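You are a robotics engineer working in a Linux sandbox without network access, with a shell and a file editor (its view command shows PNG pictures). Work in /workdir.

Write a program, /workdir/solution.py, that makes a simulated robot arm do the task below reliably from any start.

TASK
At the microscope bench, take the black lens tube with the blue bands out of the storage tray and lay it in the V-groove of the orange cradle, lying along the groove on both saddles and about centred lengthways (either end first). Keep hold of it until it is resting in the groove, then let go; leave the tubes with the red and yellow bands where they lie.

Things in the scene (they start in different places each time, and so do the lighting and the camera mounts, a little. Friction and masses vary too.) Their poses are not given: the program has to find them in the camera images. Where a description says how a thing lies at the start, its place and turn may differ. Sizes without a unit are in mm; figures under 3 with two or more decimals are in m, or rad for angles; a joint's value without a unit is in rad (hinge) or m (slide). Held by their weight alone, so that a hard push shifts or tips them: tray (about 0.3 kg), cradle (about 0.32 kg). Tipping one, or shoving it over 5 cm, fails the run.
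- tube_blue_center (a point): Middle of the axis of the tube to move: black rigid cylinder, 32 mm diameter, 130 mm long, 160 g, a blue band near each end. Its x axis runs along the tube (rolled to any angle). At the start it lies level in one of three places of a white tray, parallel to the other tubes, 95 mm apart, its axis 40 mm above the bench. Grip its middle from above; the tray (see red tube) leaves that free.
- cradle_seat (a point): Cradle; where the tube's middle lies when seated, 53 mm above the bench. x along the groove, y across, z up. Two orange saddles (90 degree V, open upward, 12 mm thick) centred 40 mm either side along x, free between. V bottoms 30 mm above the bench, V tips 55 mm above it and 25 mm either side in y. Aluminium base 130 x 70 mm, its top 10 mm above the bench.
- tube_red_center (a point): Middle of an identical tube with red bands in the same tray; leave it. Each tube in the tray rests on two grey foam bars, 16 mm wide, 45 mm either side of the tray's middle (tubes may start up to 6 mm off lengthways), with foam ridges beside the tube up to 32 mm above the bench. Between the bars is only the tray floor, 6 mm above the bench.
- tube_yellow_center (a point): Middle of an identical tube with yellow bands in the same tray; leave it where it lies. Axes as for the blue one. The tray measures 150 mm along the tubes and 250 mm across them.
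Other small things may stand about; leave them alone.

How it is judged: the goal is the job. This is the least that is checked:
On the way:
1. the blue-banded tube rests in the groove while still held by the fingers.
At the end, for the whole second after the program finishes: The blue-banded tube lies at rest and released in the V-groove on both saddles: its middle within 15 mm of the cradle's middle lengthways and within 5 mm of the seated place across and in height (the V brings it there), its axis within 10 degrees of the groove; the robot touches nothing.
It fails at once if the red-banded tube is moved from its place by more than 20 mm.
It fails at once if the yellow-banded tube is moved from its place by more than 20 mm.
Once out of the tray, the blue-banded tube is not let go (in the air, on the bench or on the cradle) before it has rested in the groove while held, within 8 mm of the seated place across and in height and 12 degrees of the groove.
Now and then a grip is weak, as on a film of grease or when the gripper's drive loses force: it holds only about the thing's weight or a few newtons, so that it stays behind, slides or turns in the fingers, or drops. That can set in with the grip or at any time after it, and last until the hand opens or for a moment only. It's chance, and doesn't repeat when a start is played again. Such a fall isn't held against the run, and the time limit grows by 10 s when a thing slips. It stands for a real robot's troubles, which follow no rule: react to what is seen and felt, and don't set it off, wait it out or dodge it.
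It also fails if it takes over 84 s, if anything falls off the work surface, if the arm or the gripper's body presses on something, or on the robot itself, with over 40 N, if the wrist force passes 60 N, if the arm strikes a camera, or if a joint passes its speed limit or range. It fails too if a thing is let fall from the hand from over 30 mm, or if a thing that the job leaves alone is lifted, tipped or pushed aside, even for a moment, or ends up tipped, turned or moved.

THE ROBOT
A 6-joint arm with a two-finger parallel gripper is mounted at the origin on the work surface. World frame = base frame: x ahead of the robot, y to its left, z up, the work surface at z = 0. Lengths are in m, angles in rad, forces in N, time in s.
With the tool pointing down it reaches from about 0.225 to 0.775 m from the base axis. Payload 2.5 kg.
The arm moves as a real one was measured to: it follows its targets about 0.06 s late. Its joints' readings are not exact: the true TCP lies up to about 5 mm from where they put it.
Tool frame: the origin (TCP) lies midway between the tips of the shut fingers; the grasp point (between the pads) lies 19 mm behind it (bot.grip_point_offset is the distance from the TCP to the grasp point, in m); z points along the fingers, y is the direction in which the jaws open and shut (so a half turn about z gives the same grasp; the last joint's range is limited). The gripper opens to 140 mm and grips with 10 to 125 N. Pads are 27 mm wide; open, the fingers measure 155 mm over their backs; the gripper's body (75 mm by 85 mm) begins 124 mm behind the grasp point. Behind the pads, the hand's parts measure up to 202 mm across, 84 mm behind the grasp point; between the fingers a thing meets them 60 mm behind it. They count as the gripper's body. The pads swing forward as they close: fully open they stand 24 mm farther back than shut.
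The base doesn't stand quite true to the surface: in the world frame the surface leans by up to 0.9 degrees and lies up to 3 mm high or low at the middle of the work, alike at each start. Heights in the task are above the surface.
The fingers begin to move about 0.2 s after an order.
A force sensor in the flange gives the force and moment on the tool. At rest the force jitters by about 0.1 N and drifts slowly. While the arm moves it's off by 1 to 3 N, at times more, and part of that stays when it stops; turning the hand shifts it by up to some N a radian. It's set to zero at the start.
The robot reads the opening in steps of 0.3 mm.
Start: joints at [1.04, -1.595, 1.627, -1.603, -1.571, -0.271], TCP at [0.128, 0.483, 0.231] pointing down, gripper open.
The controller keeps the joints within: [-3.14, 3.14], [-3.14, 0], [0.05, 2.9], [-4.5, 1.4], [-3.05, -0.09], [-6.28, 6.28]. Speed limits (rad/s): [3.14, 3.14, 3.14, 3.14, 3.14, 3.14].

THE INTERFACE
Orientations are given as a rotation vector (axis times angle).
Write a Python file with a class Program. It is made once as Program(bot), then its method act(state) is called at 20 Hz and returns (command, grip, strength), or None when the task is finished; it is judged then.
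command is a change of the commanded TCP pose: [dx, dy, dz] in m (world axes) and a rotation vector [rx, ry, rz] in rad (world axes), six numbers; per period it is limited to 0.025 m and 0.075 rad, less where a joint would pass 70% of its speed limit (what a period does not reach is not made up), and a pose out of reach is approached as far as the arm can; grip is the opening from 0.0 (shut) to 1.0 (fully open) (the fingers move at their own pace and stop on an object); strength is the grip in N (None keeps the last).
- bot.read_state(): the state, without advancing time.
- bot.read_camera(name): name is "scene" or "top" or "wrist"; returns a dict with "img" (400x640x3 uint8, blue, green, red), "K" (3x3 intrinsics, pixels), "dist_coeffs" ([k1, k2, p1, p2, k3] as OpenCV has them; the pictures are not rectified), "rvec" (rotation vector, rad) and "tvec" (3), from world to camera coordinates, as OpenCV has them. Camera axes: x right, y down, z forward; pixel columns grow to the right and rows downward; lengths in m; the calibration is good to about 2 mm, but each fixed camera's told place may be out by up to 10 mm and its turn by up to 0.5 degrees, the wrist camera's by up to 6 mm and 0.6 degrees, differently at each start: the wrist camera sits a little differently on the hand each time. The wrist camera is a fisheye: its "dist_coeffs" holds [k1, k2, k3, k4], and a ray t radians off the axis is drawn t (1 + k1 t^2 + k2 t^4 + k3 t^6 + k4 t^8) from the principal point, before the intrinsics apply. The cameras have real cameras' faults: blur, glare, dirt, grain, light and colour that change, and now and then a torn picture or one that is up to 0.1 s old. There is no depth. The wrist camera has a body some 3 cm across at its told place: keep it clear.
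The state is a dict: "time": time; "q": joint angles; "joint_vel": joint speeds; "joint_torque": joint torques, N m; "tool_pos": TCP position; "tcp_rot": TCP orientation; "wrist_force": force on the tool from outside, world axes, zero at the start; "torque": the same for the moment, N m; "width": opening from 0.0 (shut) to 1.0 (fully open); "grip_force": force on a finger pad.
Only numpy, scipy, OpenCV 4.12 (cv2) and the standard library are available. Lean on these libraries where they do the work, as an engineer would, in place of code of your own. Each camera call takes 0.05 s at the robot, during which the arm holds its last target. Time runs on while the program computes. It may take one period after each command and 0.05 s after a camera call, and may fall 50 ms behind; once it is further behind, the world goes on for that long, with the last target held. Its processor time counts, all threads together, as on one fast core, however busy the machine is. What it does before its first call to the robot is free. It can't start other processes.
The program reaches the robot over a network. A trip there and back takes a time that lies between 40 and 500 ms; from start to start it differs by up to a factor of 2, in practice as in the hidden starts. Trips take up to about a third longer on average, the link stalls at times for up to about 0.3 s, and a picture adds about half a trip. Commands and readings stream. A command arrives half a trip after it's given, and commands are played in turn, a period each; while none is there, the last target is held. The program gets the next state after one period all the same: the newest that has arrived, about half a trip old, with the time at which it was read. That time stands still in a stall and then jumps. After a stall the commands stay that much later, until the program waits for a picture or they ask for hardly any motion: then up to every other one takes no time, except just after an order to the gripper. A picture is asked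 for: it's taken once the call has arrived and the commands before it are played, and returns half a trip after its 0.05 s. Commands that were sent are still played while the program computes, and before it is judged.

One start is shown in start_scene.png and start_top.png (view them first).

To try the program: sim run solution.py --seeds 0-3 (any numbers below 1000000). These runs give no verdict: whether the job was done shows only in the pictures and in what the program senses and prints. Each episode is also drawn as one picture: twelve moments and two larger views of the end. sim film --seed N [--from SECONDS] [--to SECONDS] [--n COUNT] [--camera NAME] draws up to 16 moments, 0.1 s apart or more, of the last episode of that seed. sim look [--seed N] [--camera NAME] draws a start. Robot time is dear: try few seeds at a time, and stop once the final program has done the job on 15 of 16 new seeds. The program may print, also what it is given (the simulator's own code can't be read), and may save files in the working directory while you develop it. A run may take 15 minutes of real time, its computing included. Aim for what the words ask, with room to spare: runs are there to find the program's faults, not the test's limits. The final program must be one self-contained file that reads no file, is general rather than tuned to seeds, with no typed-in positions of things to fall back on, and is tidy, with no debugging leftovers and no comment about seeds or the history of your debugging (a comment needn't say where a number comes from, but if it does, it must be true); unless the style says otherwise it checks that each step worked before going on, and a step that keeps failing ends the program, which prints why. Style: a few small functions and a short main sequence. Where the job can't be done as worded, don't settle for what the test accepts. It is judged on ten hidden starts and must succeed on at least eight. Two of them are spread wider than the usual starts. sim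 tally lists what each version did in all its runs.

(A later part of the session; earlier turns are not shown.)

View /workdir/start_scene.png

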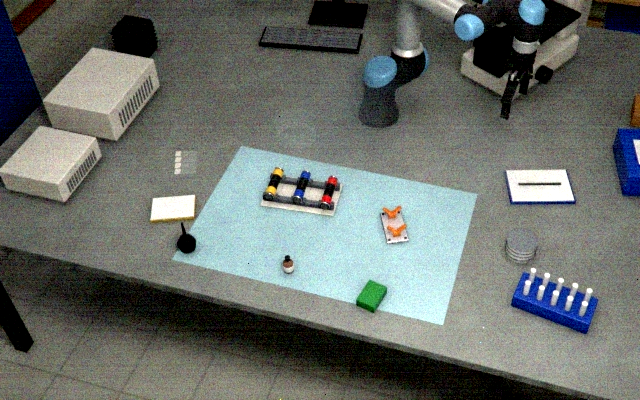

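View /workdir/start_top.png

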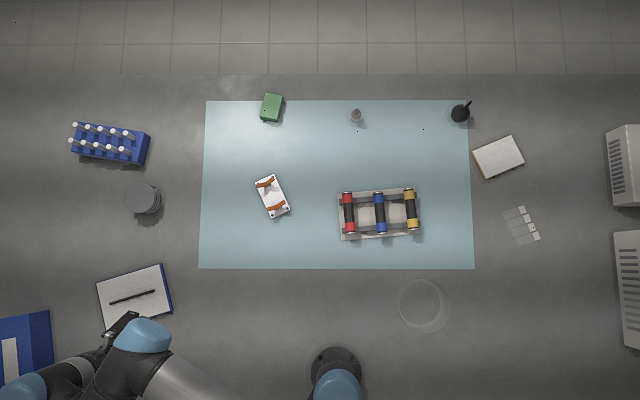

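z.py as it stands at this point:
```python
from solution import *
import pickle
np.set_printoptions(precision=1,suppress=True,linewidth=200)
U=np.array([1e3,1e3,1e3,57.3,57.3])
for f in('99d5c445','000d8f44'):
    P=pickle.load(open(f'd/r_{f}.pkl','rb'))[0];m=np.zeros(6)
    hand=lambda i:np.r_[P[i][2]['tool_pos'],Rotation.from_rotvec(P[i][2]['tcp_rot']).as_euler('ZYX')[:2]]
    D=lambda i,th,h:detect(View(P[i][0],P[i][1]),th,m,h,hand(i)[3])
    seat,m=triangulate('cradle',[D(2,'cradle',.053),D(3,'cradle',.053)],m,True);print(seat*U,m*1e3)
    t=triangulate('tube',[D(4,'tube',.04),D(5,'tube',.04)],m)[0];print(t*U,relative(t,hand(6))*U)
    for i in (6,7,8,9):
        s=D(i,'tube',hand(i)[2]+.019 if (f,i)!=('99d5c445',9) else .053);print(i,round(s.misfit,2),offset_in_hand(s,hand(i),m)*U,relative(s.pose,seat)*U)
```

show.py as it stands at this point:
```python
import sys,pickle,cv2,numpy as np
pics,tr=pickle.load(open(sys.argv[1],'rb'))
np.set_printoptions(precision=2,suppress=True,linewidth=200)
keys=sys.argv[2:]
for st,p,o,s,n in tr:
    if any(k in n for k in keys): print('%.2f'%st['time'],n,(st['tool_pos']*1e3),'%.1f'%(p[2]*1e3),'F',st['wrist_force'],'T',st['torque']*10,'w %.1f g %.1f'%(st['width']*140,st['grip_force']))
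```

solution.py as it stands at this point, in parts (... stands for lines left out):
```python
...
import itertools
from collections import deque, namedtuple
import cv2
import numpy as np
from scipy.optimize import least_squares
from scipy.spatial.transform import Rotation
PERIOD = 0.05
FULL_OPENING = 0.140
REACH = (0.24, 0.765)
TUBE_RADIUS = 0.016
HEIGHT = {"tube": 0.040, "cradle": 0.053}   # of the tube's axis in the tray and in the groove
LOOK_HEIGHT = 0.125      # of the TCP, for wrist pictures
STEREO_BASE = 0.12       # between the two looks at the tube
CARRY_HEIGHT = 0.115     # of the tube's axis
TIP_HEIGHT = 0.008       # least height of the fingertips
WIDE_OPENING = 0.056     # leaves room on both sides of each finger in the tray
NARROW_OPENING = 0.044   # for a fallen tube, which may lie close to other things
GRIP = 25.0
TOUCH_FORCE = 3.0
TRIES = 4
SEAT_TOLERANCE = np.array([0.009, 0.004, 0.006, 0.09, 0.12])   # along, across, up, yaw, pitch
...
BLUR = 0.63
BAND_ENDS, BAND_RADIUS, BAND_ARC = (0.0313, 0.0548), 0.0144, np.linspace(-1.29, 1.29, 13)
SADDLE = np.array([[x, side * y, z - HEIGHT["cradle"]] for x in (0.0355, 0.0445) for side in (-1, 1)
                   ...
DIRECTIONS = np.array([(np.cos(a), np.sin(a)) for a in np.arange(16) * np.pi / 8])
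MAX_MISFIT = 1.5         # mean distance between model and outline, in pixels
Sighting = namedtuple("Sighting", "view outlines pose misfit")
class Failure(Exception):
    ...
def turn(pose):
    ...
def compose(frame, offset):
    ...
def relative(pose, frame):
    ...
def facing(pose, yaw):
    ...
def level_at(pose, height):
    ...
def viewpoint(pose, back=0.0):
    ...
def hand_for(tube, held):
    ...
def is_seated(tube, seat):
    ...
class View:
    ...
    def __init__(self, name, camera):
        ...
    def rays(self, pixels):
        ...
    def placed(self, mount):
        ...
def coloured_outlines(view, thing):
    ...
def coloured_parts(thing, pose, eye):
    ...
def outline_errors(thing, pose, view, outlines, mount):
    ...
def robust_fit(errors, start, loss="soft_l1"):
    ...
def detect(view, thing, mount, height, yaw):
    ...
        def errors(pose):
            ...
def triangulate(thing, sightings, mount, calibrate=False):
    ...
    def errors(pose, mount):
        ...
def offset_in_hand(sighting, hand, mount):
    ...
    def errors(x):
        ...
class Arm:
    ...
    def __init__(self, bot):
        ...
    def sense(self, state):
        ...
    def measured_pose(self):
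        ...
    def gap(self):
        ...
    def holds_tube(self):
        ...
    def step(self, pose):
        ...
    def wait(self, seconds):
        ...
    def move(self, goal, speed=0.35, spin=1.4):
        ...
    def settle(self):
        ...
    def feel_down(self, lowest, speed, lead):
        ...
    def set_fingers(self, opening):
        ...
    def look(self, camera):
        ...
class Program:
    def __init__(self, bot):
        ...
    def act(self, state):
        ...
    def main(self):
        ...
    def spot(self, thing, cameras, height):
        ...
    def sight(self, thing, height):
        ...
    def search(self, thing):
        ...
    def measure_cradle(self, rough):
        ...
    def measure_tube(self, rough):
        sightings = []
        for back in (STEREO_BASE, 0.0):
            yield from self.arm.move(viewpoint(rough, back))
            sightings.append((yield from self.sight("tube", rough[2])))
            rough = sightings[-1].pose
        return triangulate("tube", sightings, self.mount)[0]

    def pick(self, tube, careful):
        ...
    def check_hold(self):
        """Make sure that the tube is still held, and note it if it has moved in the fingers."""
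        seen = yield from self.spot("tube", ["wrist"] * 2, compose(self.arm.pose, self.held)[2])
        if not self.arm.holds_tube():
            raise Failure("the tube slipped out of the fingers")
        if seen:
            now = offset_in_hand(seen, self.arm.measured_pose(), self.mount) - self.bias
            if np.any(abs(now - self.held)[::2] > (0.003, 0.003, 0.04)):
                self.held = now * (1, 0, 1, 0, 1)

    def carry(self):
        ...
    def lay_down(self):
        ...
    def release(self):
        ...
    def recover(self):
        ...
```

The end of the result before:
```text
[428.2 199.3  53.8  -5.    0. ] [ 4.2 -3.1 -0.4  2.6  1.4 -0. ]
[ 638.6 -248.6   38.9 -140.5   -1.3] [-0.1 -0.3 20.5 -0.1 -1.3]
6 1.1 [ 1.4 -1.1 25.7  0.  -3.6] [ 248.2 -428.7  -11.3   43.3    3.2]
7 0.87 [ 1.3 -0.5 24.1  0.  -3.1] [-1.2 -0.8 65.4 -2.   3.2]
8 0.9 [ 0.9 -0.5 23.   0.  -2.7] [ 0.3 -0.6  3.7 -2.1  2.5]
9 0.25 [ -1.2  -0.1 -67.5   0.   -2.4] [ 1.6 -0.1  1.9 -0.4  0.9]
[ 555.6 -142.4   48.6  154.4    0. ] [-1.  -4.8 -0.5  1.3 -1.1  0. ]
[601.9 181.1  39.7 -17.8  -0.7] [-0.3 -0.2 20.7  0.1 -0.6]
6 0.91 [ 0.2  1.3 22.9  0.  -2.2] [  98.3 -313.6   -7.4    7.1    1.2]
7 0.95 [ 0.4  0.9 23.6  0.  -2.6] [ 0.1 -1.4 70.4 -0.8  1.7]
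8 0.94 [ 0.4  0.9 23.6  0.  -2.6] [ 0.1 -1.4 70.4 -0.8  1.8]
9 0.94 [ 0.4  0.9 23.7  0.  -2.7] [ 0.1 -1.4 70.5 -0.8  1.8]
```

```bash
cd /workdir; python3 - <<'E'
s=open('solution.py').read()
s=s.replace("""        return triangulate("tube", sightings, self.mount)[0]
""","""        tube, _ = triangulate("tube", sightings, self.mount)
        return tube if abs(tube[4]) > LEAST_TILT else level_at(tube, tube[2])
""").replace("(0.003, 0.003, 0.04)","(0.003, 0.003, LEAST_TILT)").replace("TRIES = 4\n","LEAST_TILT = 0.04        # a smaller tilt of the tube is within the camera's error\nTRIES = 4\n")
open('solution.py','w').write(s)
E
cat solution.py hook.py > dev.py; sim run dev.py --seeds 2-7
```

```text
seed 2: ran (48.34 s)
  peaks (forces smoothed over 0.04 s; joint_speed as a share of its limit): {'wrist_N': 11.8, 'joint_speed': 0.48}
  printed:
      0.2 detect cradle F [ 567.5 -136.1   48.4  154.3    0.4] 0.27
      1.1 detect tube F [613.2 188.7  34.2 162.7  -0. ] 0.59
      5.4 detect cradle W [ 560.9 -143.5   49.3  154.6   -1.1] 0.16
      9.8 detect cradle W [ 550.5 -141.3   49.4  -25.9    0.7] 0.16
      9.8 triangulate cradle [ 555.5 -142.4   48.4  154.3    0. ] [-0.9 -4.8 -0.5  1.2 -1.   0. ]
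     12.3 detect tube W [602.  180.9  38.8 -17.6  -0.2] 0.39
     13.8 detect tube W [601.6 181.1  39.  -18.   -0.1] 0.44
     13.8 triangulate tube [601.9 181.   39.7 -17.8  -0.6] [-0.9 -4.8 -0.5  1.2 -1.   0. ]
     17.2 detect tube W [602.3 182.7  41.1 -18.6  -1.2] 0.84
     17.2 offset_in_hand [ 0.2  1.4 20.5  0.  -2. ]
    Try 1 failed at 19 s: the tube slipped out as it was lifted.
     20.1 detect tube F None None
     21.0 detect tube W [601.9 181.7  39.4 -18.2  -0.1] 0.49
     22.5 detect tube W [602.3 181.3  38.9 -17.8  -0.2] 0.4
     23.9 detect tube W [601.9 181.7  39.3 -18.1  -0.2] 0.46
     23.9 triangulate tube [602.1 181.5  39.7 -18.   -0.6] [-0.9 -4.8 -0.5  1.2 -1.   0. ]
     33.5 detect tube W [602.7 183.2  41.2 -18.7  -1.3] 0.83
     33.5 offset_in_hand [ 0.3  1.3 20.7  0.  -2.2]
     39.3 detect tube W [ 556.  -140.9   74.6  -26.4   -1.4] 0.92
     39.3 offset_in_hand [ 0.3  1.  20.9  0.  -2.4]
     43.8 detect tube W [ 556.6 -140.9   52.3  -26.5   -1.4] 0.77
     43.8 offset_in_hand [ 0.3  1.3 20.9  0.  -2.1]
     43.8 is_seated [ 0.4  0.1  2.2  0.  -0.1] True
     46.4 detect tube W [ 555.5 -141.8   50.2  -25.8   -0.2] 0.35
     46.4 is_seated [-0.2  0.5  1.8 -0.1 -0.2] True
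    Done: the blue-banded tube lies in the groove.
    log d/r_000d8f44.pkl
seed 3: ran (34.3 s, 0.12 s of it while the program computed)
  peaks (forces smoothed over 0.04 s; joint_speed as a share of its limit): {'wrist_N': 12.4, 'joint_speed': 0.52}
  printed:
      0.2 detect cradle F [559.8 195.   41.5 160.1   0.2] 0.51
      1.1 detect tube F [ 409.5 -262.7   35.4   -5.8    0.1] 0.39
      4.5 detect cradle W [559.4 193.8  53.5 160.4   1.8] 0.27
      9.0 detect cradle W [557.6 196.8  54.4 -19.6  -0.1] 0.17
      9.0 triangulate cradle [558.6 195.3  54.3 160.4   0. ] [ 0.8 -0.8 -0.2  1.9  0.8  0. ]
     12.3 detect tube W [ 404.4 -257.9   41.    -6.2   -0.2] 0.45
     13.8 detect tube W [ 404.4 -258.1   41.5   -6.3    0.3] 0.43
     13.8 triangulate tube [ 404.4 -258.    41.3   -6.2    0.5] [ 0.8 -0.8 -0.2  1.9  0.8  0. ]
     17.4 detect tube W [ 405.8 -257.3   43.6   -6.5   -0.3] 0.53
     17.4 offset_in_hand [ 1.3  0.8 21.1  0.  -0.7]
     24.4 detect tube W [559.3 195.9  80.1 -19.7   0.4] 0.7
     24.4 offset_in_hand [ 0.6  0.8 19.6  0.   0.3]
     29.6 detect tube W [560.  196.1  56.2 -19.8   0.1] 0.74
     29.6 offset_in_hand [ 0.6  0.9 19.5  0.   0.2]
     29.6 is_seated [ 0.5  0.3  1.   0.  -0.1] True
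     32.2 detect tube W [560.  195.9  54.4 -19.3   0.5] 0.43
     32.2 is_seated [1.1 1.1 0.1 0.4 0.5] True
    Done: the blue-banded tube lies in the groove.
    log d/r_49f2b8b6.pkl
seed 4: ran (37.88 s, 0.09 s of it while the program computed)
  peaks (forces smoothed over 0.04 s; joint_speed as a share of its limit): {'wrist_N': 11.29, 'joint_speed': 0.49}
  printed:
      0.1 detect cradle F [ 573.6 -303.5   35.   161.3   -0.1] 0.33
      1.2 detect tube F [535.4 197.7  29.9  -7.5   0.1] 0.55
      6.3 detect cradle W [ 579.3 -308.9   45.5  161.5   -1.1] 0.24
     11.0 detect cradle W [ 579.5 -308.    44.3  -18.5    1.6] 0.26
     11.0 triangulate cradle [ 579.4 -308.4   44.6  161.5    0. ] [ 0.3 -0.1 -0.   0.4  0.4  0. ]
     14.5 detect tube W [541.2 193.8  35.7  -6.8  -0.1] 0.39
     16.1 detect tube W [540.2 192.4  35.7  -6.4   0.4] 0.36
     16.1 triangulate tube [540.8 193.1  37.   -6.7   0.3] [ 0.3 -0.1 -0.   0.4  0.4  0. ]
     19.9 detect tube W [540.8 193.2  37.6  -6.6  -0.4] 0.69
     19.9 offset_in_hand [ 0.   0.1 19.4  0.  -0.6]
     27.6 detect tube W [ 579.4 -308.3   70.   -18.7   -0.6] 0.71
     27.6 offset_in_hand [ 0.2 -0.1 19.7  0.  -1. ]
     32.8 detect tube W [ 579.8 -308.2   46.6  -18.8   -0.2] 0.67
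     32.8 offset_in_hand [-0.1  0.2 19.   0.  -0.1]
     32.8 is_seated [ 0.4 -0.   1.7  0.  -0.1] True
     35.7 detect tube W [ 578.7 -309.3   46.   -18.4    0.1] 0.27
     35.7 is_seated [-0.4 -1.   1.4  0.1  0.1] True
    Done: the blue-banded tube lies in the groove.
    log d/r_827f533b.pkl
seed 5: ran (34.95 s, 0.12 s of it while the program computed)
  peaks (forces smoothed over 0.04 s; joint_speed as a share of its limit): {'wrist_N': 11.03, 'joint_speed': 0.44}
  printed:
      0.1 detect cradle F [640.4 102.7  29.5 153.3   0.7] 0.54
      1.2 detect tube F [454.1 -50.   32.4   1.7   0.1] 0.52
      5.2 detect cradle W [635.7 101.   50.7 153.5  -1. ] 0.22
      9.9 detect cradle W [641.1  95.3  50.2 -26.4   1. ] 0.3
      9.9 triangulate cradle [638.3  98.2  50.6 153.6   0. ] [-1.1  3.1  0.4 -1.9 -0.8 -0. ]
     12.6 detect tube W [453.3 -55.7  36.8   2.    0. ] 0.4
     14.2 detect tube W [453.6 -55.4  39.    1.7   0.1] 0.37
     14.2 triangulate tube [453.2 -55.5  37.7   1.9   1. ] [-1.1  3.1  0.4 -1.9 -0.8 -0. ]
     18.0 detect tube W [454.6 -54.3  40.7   1.2  -1.1] 0.54
     18.0 offset_in_hand [ 1.3  1.2 21.5  0.  -1.2]
     23.4 detect tube W [639.8  98.1  79.5 -27.1  -1.6] 0.43
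     23.4 offset_in_hand [ 1.6  0.5 22.9  0.  -1.7]
     29.8 detect tube W [640.5  98.   53.9 -27.   -2.1] 0.38
     29.8 offset_in_hand [ 1.7  0.5 23.1  0.  -2. ]
     29.8 is_seated [ 0.5  0.3 -0.9  0.  -0.1] True
     32.7 detect tube W [639.5  98.2  50.4 -26.5  -0.3] 0.28
     32.7 is_seated [ 1.1  0.5 -0.2 -0.  -0.3] True
    Done: the blue-banded tube lies in the groove.
    log d/r_ac9bdbc9.pkl
seed 6: ran (35.93 s, 0.05 s of it while the program computed)
  peaks (forces smoothed over 0.04 s; joint_speed as a share of its limit): {'wrist_N': 12.29, 'joint_speed': 0.5}
  printed:
      0.1 detect cradle F [608.2 -84.9  46.   -9.   -0.3] 0.34
      1.3 detect tube F [487.8 139.   34.7  -7.5   0. ] 0.62
      5.8 detect cradle W [610.8 -86.6  54.9 170.3  -0.9] 0.22
     10.5 detect cradle W [607.2 -88.2  55.1  -9.6   3. ] 0.42
     10.5 triangulate cradle [608.7 -87.3  55.4 170.3   0. ] [-0.9 -1.2 -0.2  1.4 -0.5  0.1]
     13.2 detect tube W [491.1 137.3  46.2  -7.1   0.2] 0.39
     15.0 detect tube W [492.1 136.8  49.6  -7.7  -1.3] 0.46
     15.0 triangulate tube [491.2 137.2  46.3  -7.4   0.1] [-0.9 -1.2 -0.2  1.4 -0.5  0.1]
     18.9 detect tube W [490.5 137.4  45.2  -6.7   0.8] 0.54
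     18.9 offset_in_hand [-0.4 -0.1 18.5  0.   0. ]
     24.4 detect tube W [608.6 -87.5  80.4  -9.5  -0.2] 0.32
     24.4 offset_in_hand [ 0.3 -0.3 19.7  0.  -0.6]
     30.6 detect tube W [609.1 -87.7  57.2  -9.2  -0.5] 0.42
     30.6 offset_in_hand [ 0.3 -0.3 20.4  0.  -1.2]
     30.6 is_seated [ 0.4 -0.   1.1  0.  -0.1] True
     33.5 detect tube W [610.1 -88.2  60.9  -9.1  -2.2] 0.48
     33.5 is_seated [ 1.5 -0.7  5.6  0.6 -2.2] True
    Done: the blue-banded tube lies in the groove.
    log d/r_a70a83e6.pkl
seed 7: ran (34.25 s, 0.38 s of it while the program computed)
  peaks (forces smoothed over 0.04 s; joint_speed as a share of its limit): {'wrist_N': 13.95, 'joint_speed': 0.6}
  printed:
      0.2 detect cradle F [427.3 271.2  41.1  18.4  -0.6] 0.46
      1.1 detect tube F [ 531.  -306.2   33.9  159.5   -0.1] 0.46
      4.5 detect cradle W [433.9 267.   50.7 198.9   4.4] 0.36
      9.0 detect cradle W [427.7 268.3  54.2  18.7   0.8] 0.18
      9.0 triangulate cradle [430.6 267.7  53.1 198.7   0. ] [ 1.3 -0.5 -0.1  7.8  0.7 -0.1]
     12.4 detect tube W [ 526.5 -308.1   41.8  -20.6    0.6] 0.53
     14.0 detect tube W [ 527.8 -309.2   43.7  -21.1   -1.3] 0.33
     14.0 triangulate tube [ 526.9 -308.5   40.2  -20.8    0.4] [ 1.3 -0.5 -0.1  7.8  0.7 -0.1]
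     17.6 detect tube W [ 528.7 -307.7   43.5  -22.    -2.5] 0.57
     17.6 offset_in_hand [ 1.6  0.7 22.9  0.  -3.1]
     25.5 detect tube W [431.7 269.   81.5  17.5  -2.8] 0.66
     25.5 offset_in_hand [ 1.8  0.2 22.9  0.  -3.2]
     29.5 detect tube W [432.4 269.1  60.8  17.5  -3.2] 0.66
     29.5 offset_in_hand [ 1.9  0.1 23.   0.  -3.4]
     29.5 is_seated [ 0.6  0.   4.1  0.  -0.1] True
     32.1 detect tube W [432.5 267.5  59.   18.9  -1.4] 0.3
     32.1 is_seated [ 1.8 -0.8  5.9  0.3 -1.4] True
    Done: the blue-banded tube lies in the groove.
    log d/r_eb3d03ea.pkl
seed 2 drawn, picture: /workdir/pics/film_12_2.png
seed 3 drawn, picture: /workdir/pics/film_12_3.png
seed 4 drawn, picture: /workdir/pics/film_12_4.png
seed 5 drawn, picture: /workdir/pics/film_12_5.png
seed 6 drawn, picture: /workdir/pics/film_12_6.png
seed 7 drawn, picture: /workdir/pics/film_12_7.png
6 run
```

```bash
cd /workdir; cat > z.py <<'E'
import pickle,cv2,numpy as np
np.set_printoptions(precision=1,suppress=True,linewidth=200)
from scipy.spatial.transform import Rotation as R
c=lambda p:cv2.resize(p[1]['img'][100:330,245:375],None,fx=2.4,fy=2.4,interpolation=cv2.INTER_CUBIC)
rows=[]
for f in '000d8f44 49f2b8b6 827f533b ac9bdbc9 a70a83e6 eb3d03ea'.split():
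    P,tr=pickle.load(open(f'd/r_{f}.pkl','rb'))
    if f in('a70a83e6','eb3d03ea','ac9bdbc9'): rows.append(np.hstack([c(P[i]) for i in (2,3,5,6,8,9)]))
    def W(key,sl):
        a=[t for t in tr if key(t[4])][sl];return np.mean([np.r_[t[0]['wrist_force'],t[0]['torque']] for t in a],0),a[-1]
    w0,_=W(lambda n:n=='lay_down/feel_down',slice(0,10));w1,t=W(lambda n:n.startswith('release/set'),slice(0,3))
    Ry=R.from_euler('z',-t[1][3]);F=Ry.apply((w1-w0)[:3]);M=Ry.apply((w1-w0)[3:])
    print(f,'F',F,'M',M*1e3,'x',(-M[1]-.225*F[0])/F[2]*1e3,'grip',t[0]['grip_force'],t[0]['width']*140)
    g0,_=W(lambda n:n=='pick/set_fingers',slice(0,3));g1,t=W(lambda n:n.startswith('pick/spot'),slice(3,6));print('   closing',R.from_euler('z',-t[1][3]).apply((g1-g0)[:3]))
cv2.imwrite('m.png',np.vstack(rows))
E
python3 z.py; python3 show.py d/r_000d8f44.pkl pick recover | awk '$1>15.5 && $1<20.2' | cut -c1-150
```

View /workdir/m.png

```text
000d8f44 F [-3.1  1.1 13.4] M [ 246.  1123.9   13.2] x -31.05991589831117 grip 27.017602622509003 30.687999999999995
   closing [ 0.4  0.3 -0.5]
49f2b8b6 F [-2.2 -1.1 13.4] M [-336.2  676.7   14.5] x -13.059632140059758 grip 27.18895196914673 30.413999999999998
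   closing [-0.2  0.1  1.8]
827f533b F [-3.4  1.4 11.2] M [520.  902.2   6.6] x -11.799951539811946 grip 27.256392538547516 30.687999999999995
   closing [ 0.5 -0.8  1.6]
ac9bdbc9 F [-2.3 -1.8 11.6] M [-300.9  640.2   35.3] x -9.806410941706522 grip 27.314288914203644 30.687999999999995
   closing [-0.4 -0.   1.8]
a70a83e6 F [-2.5  0.1 13.2] M [ 248.5 1013.2   31. ] x -34.80489853511826 grip 27.188364565372467 30.413999999999998
   closing [ 0.4 -0.   2.4]
eb3d03ea F [-2.6  1.2 14.6] M [ 98.5 937.2  14.3] x -23.777653656085306 grip 27.510717809200287 30.413999999999998
   closing [0.4 0.6 1.6]
15.53 pick/move [601.94 180.96  90.01] 43.2 F [-3.02 -2.09 -0.17] T [-0.   -0.29 -0.25] w 55.9 g 0.0
15.58 pick/move [601.85 180.94  84.25] 38.3 F [-2.67 -0.79 -0.48] T [-0.19  0.03 -0.28] w 55.9 g 0.0
15.63 pick/move [601.91 180.96  79.41] 33.9 F [-2.58 -1.1   0.69] T [-0.03 -0.19 -0.25] w 55.9 g 0.0
15.68 pick/move [601.94 180.96  73.95] 30.1 F [-1.27 -0.84  1.11] T [-0.01 -0.15 -0.13] w 55.9 g 0.0
15.73 pick/move [601.91 180.95  68.16] 26.9 F [-1.89 -0.7   1.2 ] T [-0.09 -0.13 -0.34] w 55.9 g 0.0
15.78 pick/move [601.88 180.96  62.32] 24.3 F [-2.71 -0.29  1.29] T [-0.1  -0.12 -0.26] w 55.9 g 0.0
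15.83 pick/move [601.85 180.94  56.53] 22.4 F [-2.18 -0.43  0.72] T [-0.03 -0.05 -0.24] w 55.9 g 0.0
15.88 pick/move [601.84 180.95  50.91] 21.3 F [-1.84 -0.32  0.77] T [-0.05 -0.15 -0.21] w 55.9 g 0.0
15.93 pick/move [601.82 180.95  45.54] 20.9 F [-1.47 -0.71  0.41] T [-0.01 -0.18 -0.43] w 55.9 g 0.0
15.98 pick/set_fingers [601.8  180.94  40.5 ] 20.9 F [-1.78 -1.61  0.18] T [-0.15 -0.02 -0.2 ] w 55.9 g 0.0
16.03 pick/set_fingers [601.77 180.94  35.88] 20.9 F [-2.55 -1.68  0.58] T [-0.25 -0.14 -0.38] w 55.9 g 0.0
16.08 pick/set_fingers [601.77 180.93  31.79] 20.9 F [-2.41 -0.51 -0.03] T [-0.11 -0.19 -0.23] w 55.9 g 0.0
16.12 pick/set_fingers [601.74 180.93  28.8 ] 20.9 F [-2.47 -1.03 -0.54] T [-0.05 -0.14 -0.19] w 55.9 g 0.0
16.18 pick/set_fingers [601.73 180.93  25.37] 20.9 F [-1.79 -0.85 -0.17] T [-0.1  -0.13 -0.21] w 55.9 g 0.0
16.23 pick/set_fingers [601.77 180.93  23.2 ] 20.9 F [-0.94 -2.4  -0.08] T [-0.03 -0.04 -0.03] w 55.9 g 0.0
16.28 pick/set_fingers [601.72 180.93  21.69] 20.9 F [-1.35 -1.52 -0.85] T [ 0.16 -0.12 -0.18] w 55.9 g 0.0
16.32 pick/set_fingers [601.7  180.94  21.02] 20.9 F [-1.64 -0.91 -0.2 ] T [ 0.01 -0.23 -0.23] w 55.9 g 0.0
16.38 pick/set_fingers [601.75 180.93  20.76] 20.9 F [-2.34 -1.04 -0.18] T [ 0.02 -0.06 -0.21] w 55.9 g 0.0
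16.43 pick/set_fingers [601.8  180.93  20.8 ] 20.9 F [-1.69 -0.81 -0.12] T [-0.08 -0.03 -0.24] w 55.9 g 0.0
16.48 pick/set_fingers [601.83 180.94  20.84] 20.9 F [-1.64 -0.95 -0.45] T [ 0.02 -0.19 -0.25] w 55.9 g 0.0
16.53 pick/set_fingers [601.83 180.96  20.87] 20.9 F [-1.82 -0.84 -0.2 ] T [-0.08 -0.18 -0.1 ] w 50.1 g 0.0
16.58 pick/set_fingers [601.84 180.95  20.88] 20.9 F [-1.84 -0.87 -0.14] T [-0.08 -0.17 -0.3 ] w 37.8 g 0.0
16.62 pick/set_fingers [601.91 181.    20.93] 20.9 F [-1.4  -2.33  1.38] T [-4.93 -2.02  0.04] w 30.7 g 26.7
16.68 pick/set_fingers [601.95 180.97  21.02] 20.9 F [-2.01 -1.15  0.45] T [ 0.3  -0.04 -0.13] w 30.4 g 26.7
16.73 pick/set_fingers [601.95 180.97  21.01] 20.9 F [-1.57 -1.13  0.79] T [ 0.24 -0.09 -0.22] w 30.4 g 26.7
16.77 pick/set_fingers [601.95 180.98  21.02] 20.9 F [-1.71 -1.01  0.55] T [ 0.42 -0.06 -0.21] w 30.4 g 26.7
16.83 pick/spot/look/wait [601.94 180.99  21.01] 20.9 F [-1.46 -0.95  0.72] T [ 0.68 -0.35 -0.36] w 30.4 g 26.7
16.88 pick/spot/look/wait [601.94 180.98  21.  ] 20.9 F [-1.91 -1.4  -0.49] T [ 0.27 -0.51 -0.19] w 31.2 g 12.3
16.93 pick/spot/look/wait [601.89 180.97  20.92] 20.9 F [-1.81 -1.33 -0.14] T [ 0.45 -1.18 -0.08] w 31.8 g 5.3
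16.98 pick/spot/look/wait [601.89 180.96  20.91] 20.9 F [-1.7  -1.06 -0.32] T [ 0.5  -0.97 -0.13] w 31.8 g 4.9
17.02 pick/spot/look/wait [601.89 180.96  20.91] 20.9 F [-1.75 -1.29 -0.26] T [ 0.55 -0.86 -0.08] w 31.8 g 4.8
17.08 pick/spot/look/wait [601.88 180.97  20.91] 20.9 F [-1.77 -0.98 -0.05] T [ 0.45 -1.05 -0.19] w 31.8 g 4.8
17.12 pick/spot/look/wait [601.89 180.96  20.92] 20.9 F [-1.54 -1.39 -0.56] T [ 0.54 -0.95 -0.2 ] w 31.8 g 4.8
17.18 pick/move [601.89 180.97  20.92] 21.4 F [-1.92 -1.31 -0.25] T [ 0.43 -0.97 -0.06] w 31.8 g 4.7
17.75 pick/move [601.88 180.97  20.91] 22.7 F [-1.85 -1.04 -0.34] T [ 0.45 -0.95 -0.12] w 31.8 g 4.7
17.81 pick/move [601.89 180.97  20.92] 25.0 F [-1.63 -1.19 -0.15] T [ 0.59 -0.89 -0.07] w 31.8 g 4.7
17.85 pick/move [601.89 180.97  20.92] 28.1 F [-1.5  -1.45 -0.27] T [ 0.39 -0.96 -0.01] w 31.8 g 4.7
17.91 pick/move [601.9  180.96  20.92] 31.9 F [-1.81 -1.18  0.08] T [ 0.45 -0.97 -0.18] w 31.8 g 4.7
17.95 pick/move [601.89 180.96  20.92] 36.4 F [-1.9  -1.36 -0.18] T [ 0.45 -1.05 -0.15] w 31.8 g 4.7
18.00 pick/move [601.89 180.96  20.92] 41.4 F [-1.53 -1.31 -0.2 ] T [ 0.46 -0.91  0.  ] w 31.8 g 4.7
18.06 pick/move [601.87 180.96  20.94] 46.9 F [-1.79 -1.07 -0.68] T [ 0.26 -1.2  -0.16] w 31.8 g 4.7
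18.11 pick/move [601.76 180.95  21.23] 52.7 F [-1.99 -0.77 -1.05] T [ 0.08 -0.33 -0.23] w 31.8 g 4.7
18.16 pick/move [601.69 180.94  22.26] 58.5 F [-1.12 -1.25 -1.  ] T [ 0.23 -0.23  0.01] w 31.8 g 4.6
18.21 pick/move [601.66 180.94  24.21] 64.4 F [-1.58 -1.15 -0.72] T [-0.05 -0.28 -0.21] w 31.8 g 4.4
18.26 pick/move [601.66 180.92  27.04] 70.2 F [-1.39 -0.34 -0.11] T [-0.27 -0.02 -0.09] w 31.8 g 4.2
18.31 pick/move [601.68 180.92  30.66] 75.6 F [-2.22 -0.26 -0.83] T [-0.16  0.02 -0.36] w 31.8 g 4.0
18.36 pick/move [601.69 180.92  34.96] 80.7 F [-2.36 -1.02 -0.38] T [-0.4  -0.06 -0.22] w 31.8 g 3.7
18.41 pick/move [601.72 180.92  39.84] 85.2 F [-2.48 -0.85 -0.78] T [-0.23 -0.1  -0.27] w 31.5 g 2.6
18.46 pick/move [601.83 180.92  45.29] 89.0 F [-1.93 -0.41  2.96] T [-0.71  0.22 -0.24] w 28.2 g 4.4
18.51 pick/move [602.11 180.94  51.26] 92.1 F [-1.24 -0.27  6.24] T [-1.25  0.44 -0.27] w 18.4 g 5.4
18.56 pick/move [602.13 180.95  57.2 ] 94.4 F [-2.43  0.01 -0.79] T [-0.   -0.01 -0.25] w 1.6 g 0.0
18.61 pick/move [601.89 180.95  62.8 ] 95.7 F [-2.75 -1.4  -0.66] T [-0.02  0.02 -0.21] w 0.0 g 0.0
18.66 pick/move [601.88 180.95  68.53] 96.2 F [-1.53 -1.92  0.54] T [ 0.04  0.   -0.03] w 0.0 g 0.0
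18.70 pick/settle [601.89 180.95  73.16] 96.2 F [-2.47 -1.48  0.88] T [-0.12 -0.09 -0.37] w 0.0 g 0.0
18.76 pick/settle [601.93 180.95  79.24] 96.2 F [-2.35 -0.06 -0.36] T [-0.08 -0.09 -0.28] w 0.0 g 0.0
18.81 pick/settle [601.93 180.97  83.9 ] 96.2 F [-1.69 -0.71  0.69] T [-0.05 -0.1  -0.15] w 0.0 g 0.0
18.86 pick/settle [601.96 180.96  87.95] 96.2 F [-1.75 -0.29  0.13] T [-0.14 -0.11 -0.25] w 0.0 g 0.0
18.91 pick/settle [601.96 180.96  91.26] 96.2 F [-1.78 -0.6  -0.55] T [ 0.05 -0.11 -0.32] w 0.0 g 0.0
18.95 pick/settle [601.97 180.96  93.41] 96.2 F [-2.19 -0.18 -0.2 ] T [ 0.03 -0.1  -0.36] w 0.0 g 0.0
19.00 pick/settle [601.99 180.97  95.21] 96.2 F [-2.46 -0.53 -0.54] T [-0.01 -0.12 -0.38] w 0.0 g 0.0
19.06 pick/settle [601.98 180.97  96.19] 96.2 F [-2.89 -1.04 -0.17] T [-0.02 -0.17 -0.25] w 0.0 g 0.0
19.11 pick/settle/wait [601.94 180.96  96.33] 96.2 F [-2.37 -0.95 -0.49] T [ 0.06 -0.26 -0.33] w 0.0 g 0.0
19.16 pick/settle/wait [601.89 180.96  96.27] 96.2 F [-2.83 -0.65 -0.72] T [ 0.08 -0.13 -0.33] w 0.0 g 0.0
19.21 pick/settle/wait [601.85 180.94  96.22] 96.2 F [-2.72 -0.49 -0.56] T [ 0.07 -0.25 -0.36] w 0.0 g 0.0
19.26 pick/settle/wait [601.85 180.94  96.21] 96.2 F [-2.63 -0.94 -0.59] T [ 0.04 -0.1  -0.2 ] w 0.0 g 0.0
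19.30 recover/move [601.84 180.96  96.21] 96.9 F [-2.38 -0.74 -0.6 ] T [-0.02 -0.16 -0.26] w 0.0 g 0.0
19.35 recover/move [601.84 180.96  96.2 ] 99.0 F [-2.56 -0.98 -0.62] T [ 0.05 -0.19 -0.45] w 0.0 g 0.0
19.41 recover/move [601.84 180.95  96.2 ] 102.1 F [-2.62 -0.79 -0.8 ] T [ 0.02 -0.1  -0.32] w 0.0 g 0.0
19.46 recover/move [601.84 180.95  96.19] 106.2 F [-2.29 -0.78 -0.69] T [ 0.   -0.18 -0.35] w 0.0 g 0.0
19.51 recover/move [601.84 180.96  96.19] 110.6 F [-2.54 -0.57 -0.62] T [ 0.04 -0.09 -0.33] w 0.0 g 0.0
19.55 recover/move [601.85 180.94  96.19] 115.0 F [-2.65 -0.78 -0.6 ] T [ 0.04 -0.2  -0.38] w 0.0 g 0.0
19.61 recover/move [601.84 180.95  96.19] 119.1 F [-2.58 -0.67 -0.74] T [ 0.04 -0.23 -0.27] w 0.0 g 0.0
19.65 recover/move [601.84 180.96  96.2 ] 122.2 F [-2.32 -0.72 -0.97] T [-0.03 -0.22 -0.34] w 0.0 g 0.0
19.70 recover/move [601.77 180.94  96.47] 124.3 F [-2.49 -1.18 -1.1 ] T [ 0.09 -0.26 -0.28] w 0.0 g 0.0
19.76 recover/move [601.69 180.93  97.95] 125.0 F [-1.7  -1.45 -0.77] T [ 0.08 -0.12 -0.16] w 0.0 g 0.0
19.81 recover/search/spot/look/wait [601.67 180.93 100.54] 125.0 F [-2.25 -0.72 -1.11] T [ 0.12 -0.09 -0.25] w 0.0 g 0.0
19.86 recover/search/spot/look/wait [601.7  180.93 104.15] 125.0 F [-3.24 -1.5  -1.91] T [ 0.07 -0.16 -0.33] w 6.0 g 0.0
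19.90 recover/search/spot/look/wait [601.74 180.93 107.68] 125.0 F [-3.25  0.06 -1.08] T [-0.14 -0.17 -0.17] w 16.2 g 0.0
19.96 recover/search/spot/look/wait [601.82 180.95 112.91] 125.0 F [-2.07  0.07 -1.46] T [-0.01 -0.14 -0.34] w 30.7 g 0.0
20.01 recover/search/spot/look/wait [601.89 180.95 117.18] 125.0 F [-2.82 -2.59 -0.01] T [-0.   -0.07 -0.26] w 42.5 g 0.0
20.06 recover/search/spot/look/wait [601.95 180.95 120.8 ] 125.0 F [-2.92 -1.23  0.34] T [ 0.08 -0.17 -0.36] w 43.8 g 0.0
20.11 recover/search/spot/look/wait [602.   180.96 123.43] 125.0 F [-2.76 -0.99  0.11] T [ 0.12 -0.08 -0.29] w 44.1 g 0.0
20.15 recover/search/spot/look/wait [602.03 180.96 124.67] 125.0 F [-2.23 -1.33 -0.24] T [ 0.1  -0.07 -0.3 ] w 44.1 g 0.0
```

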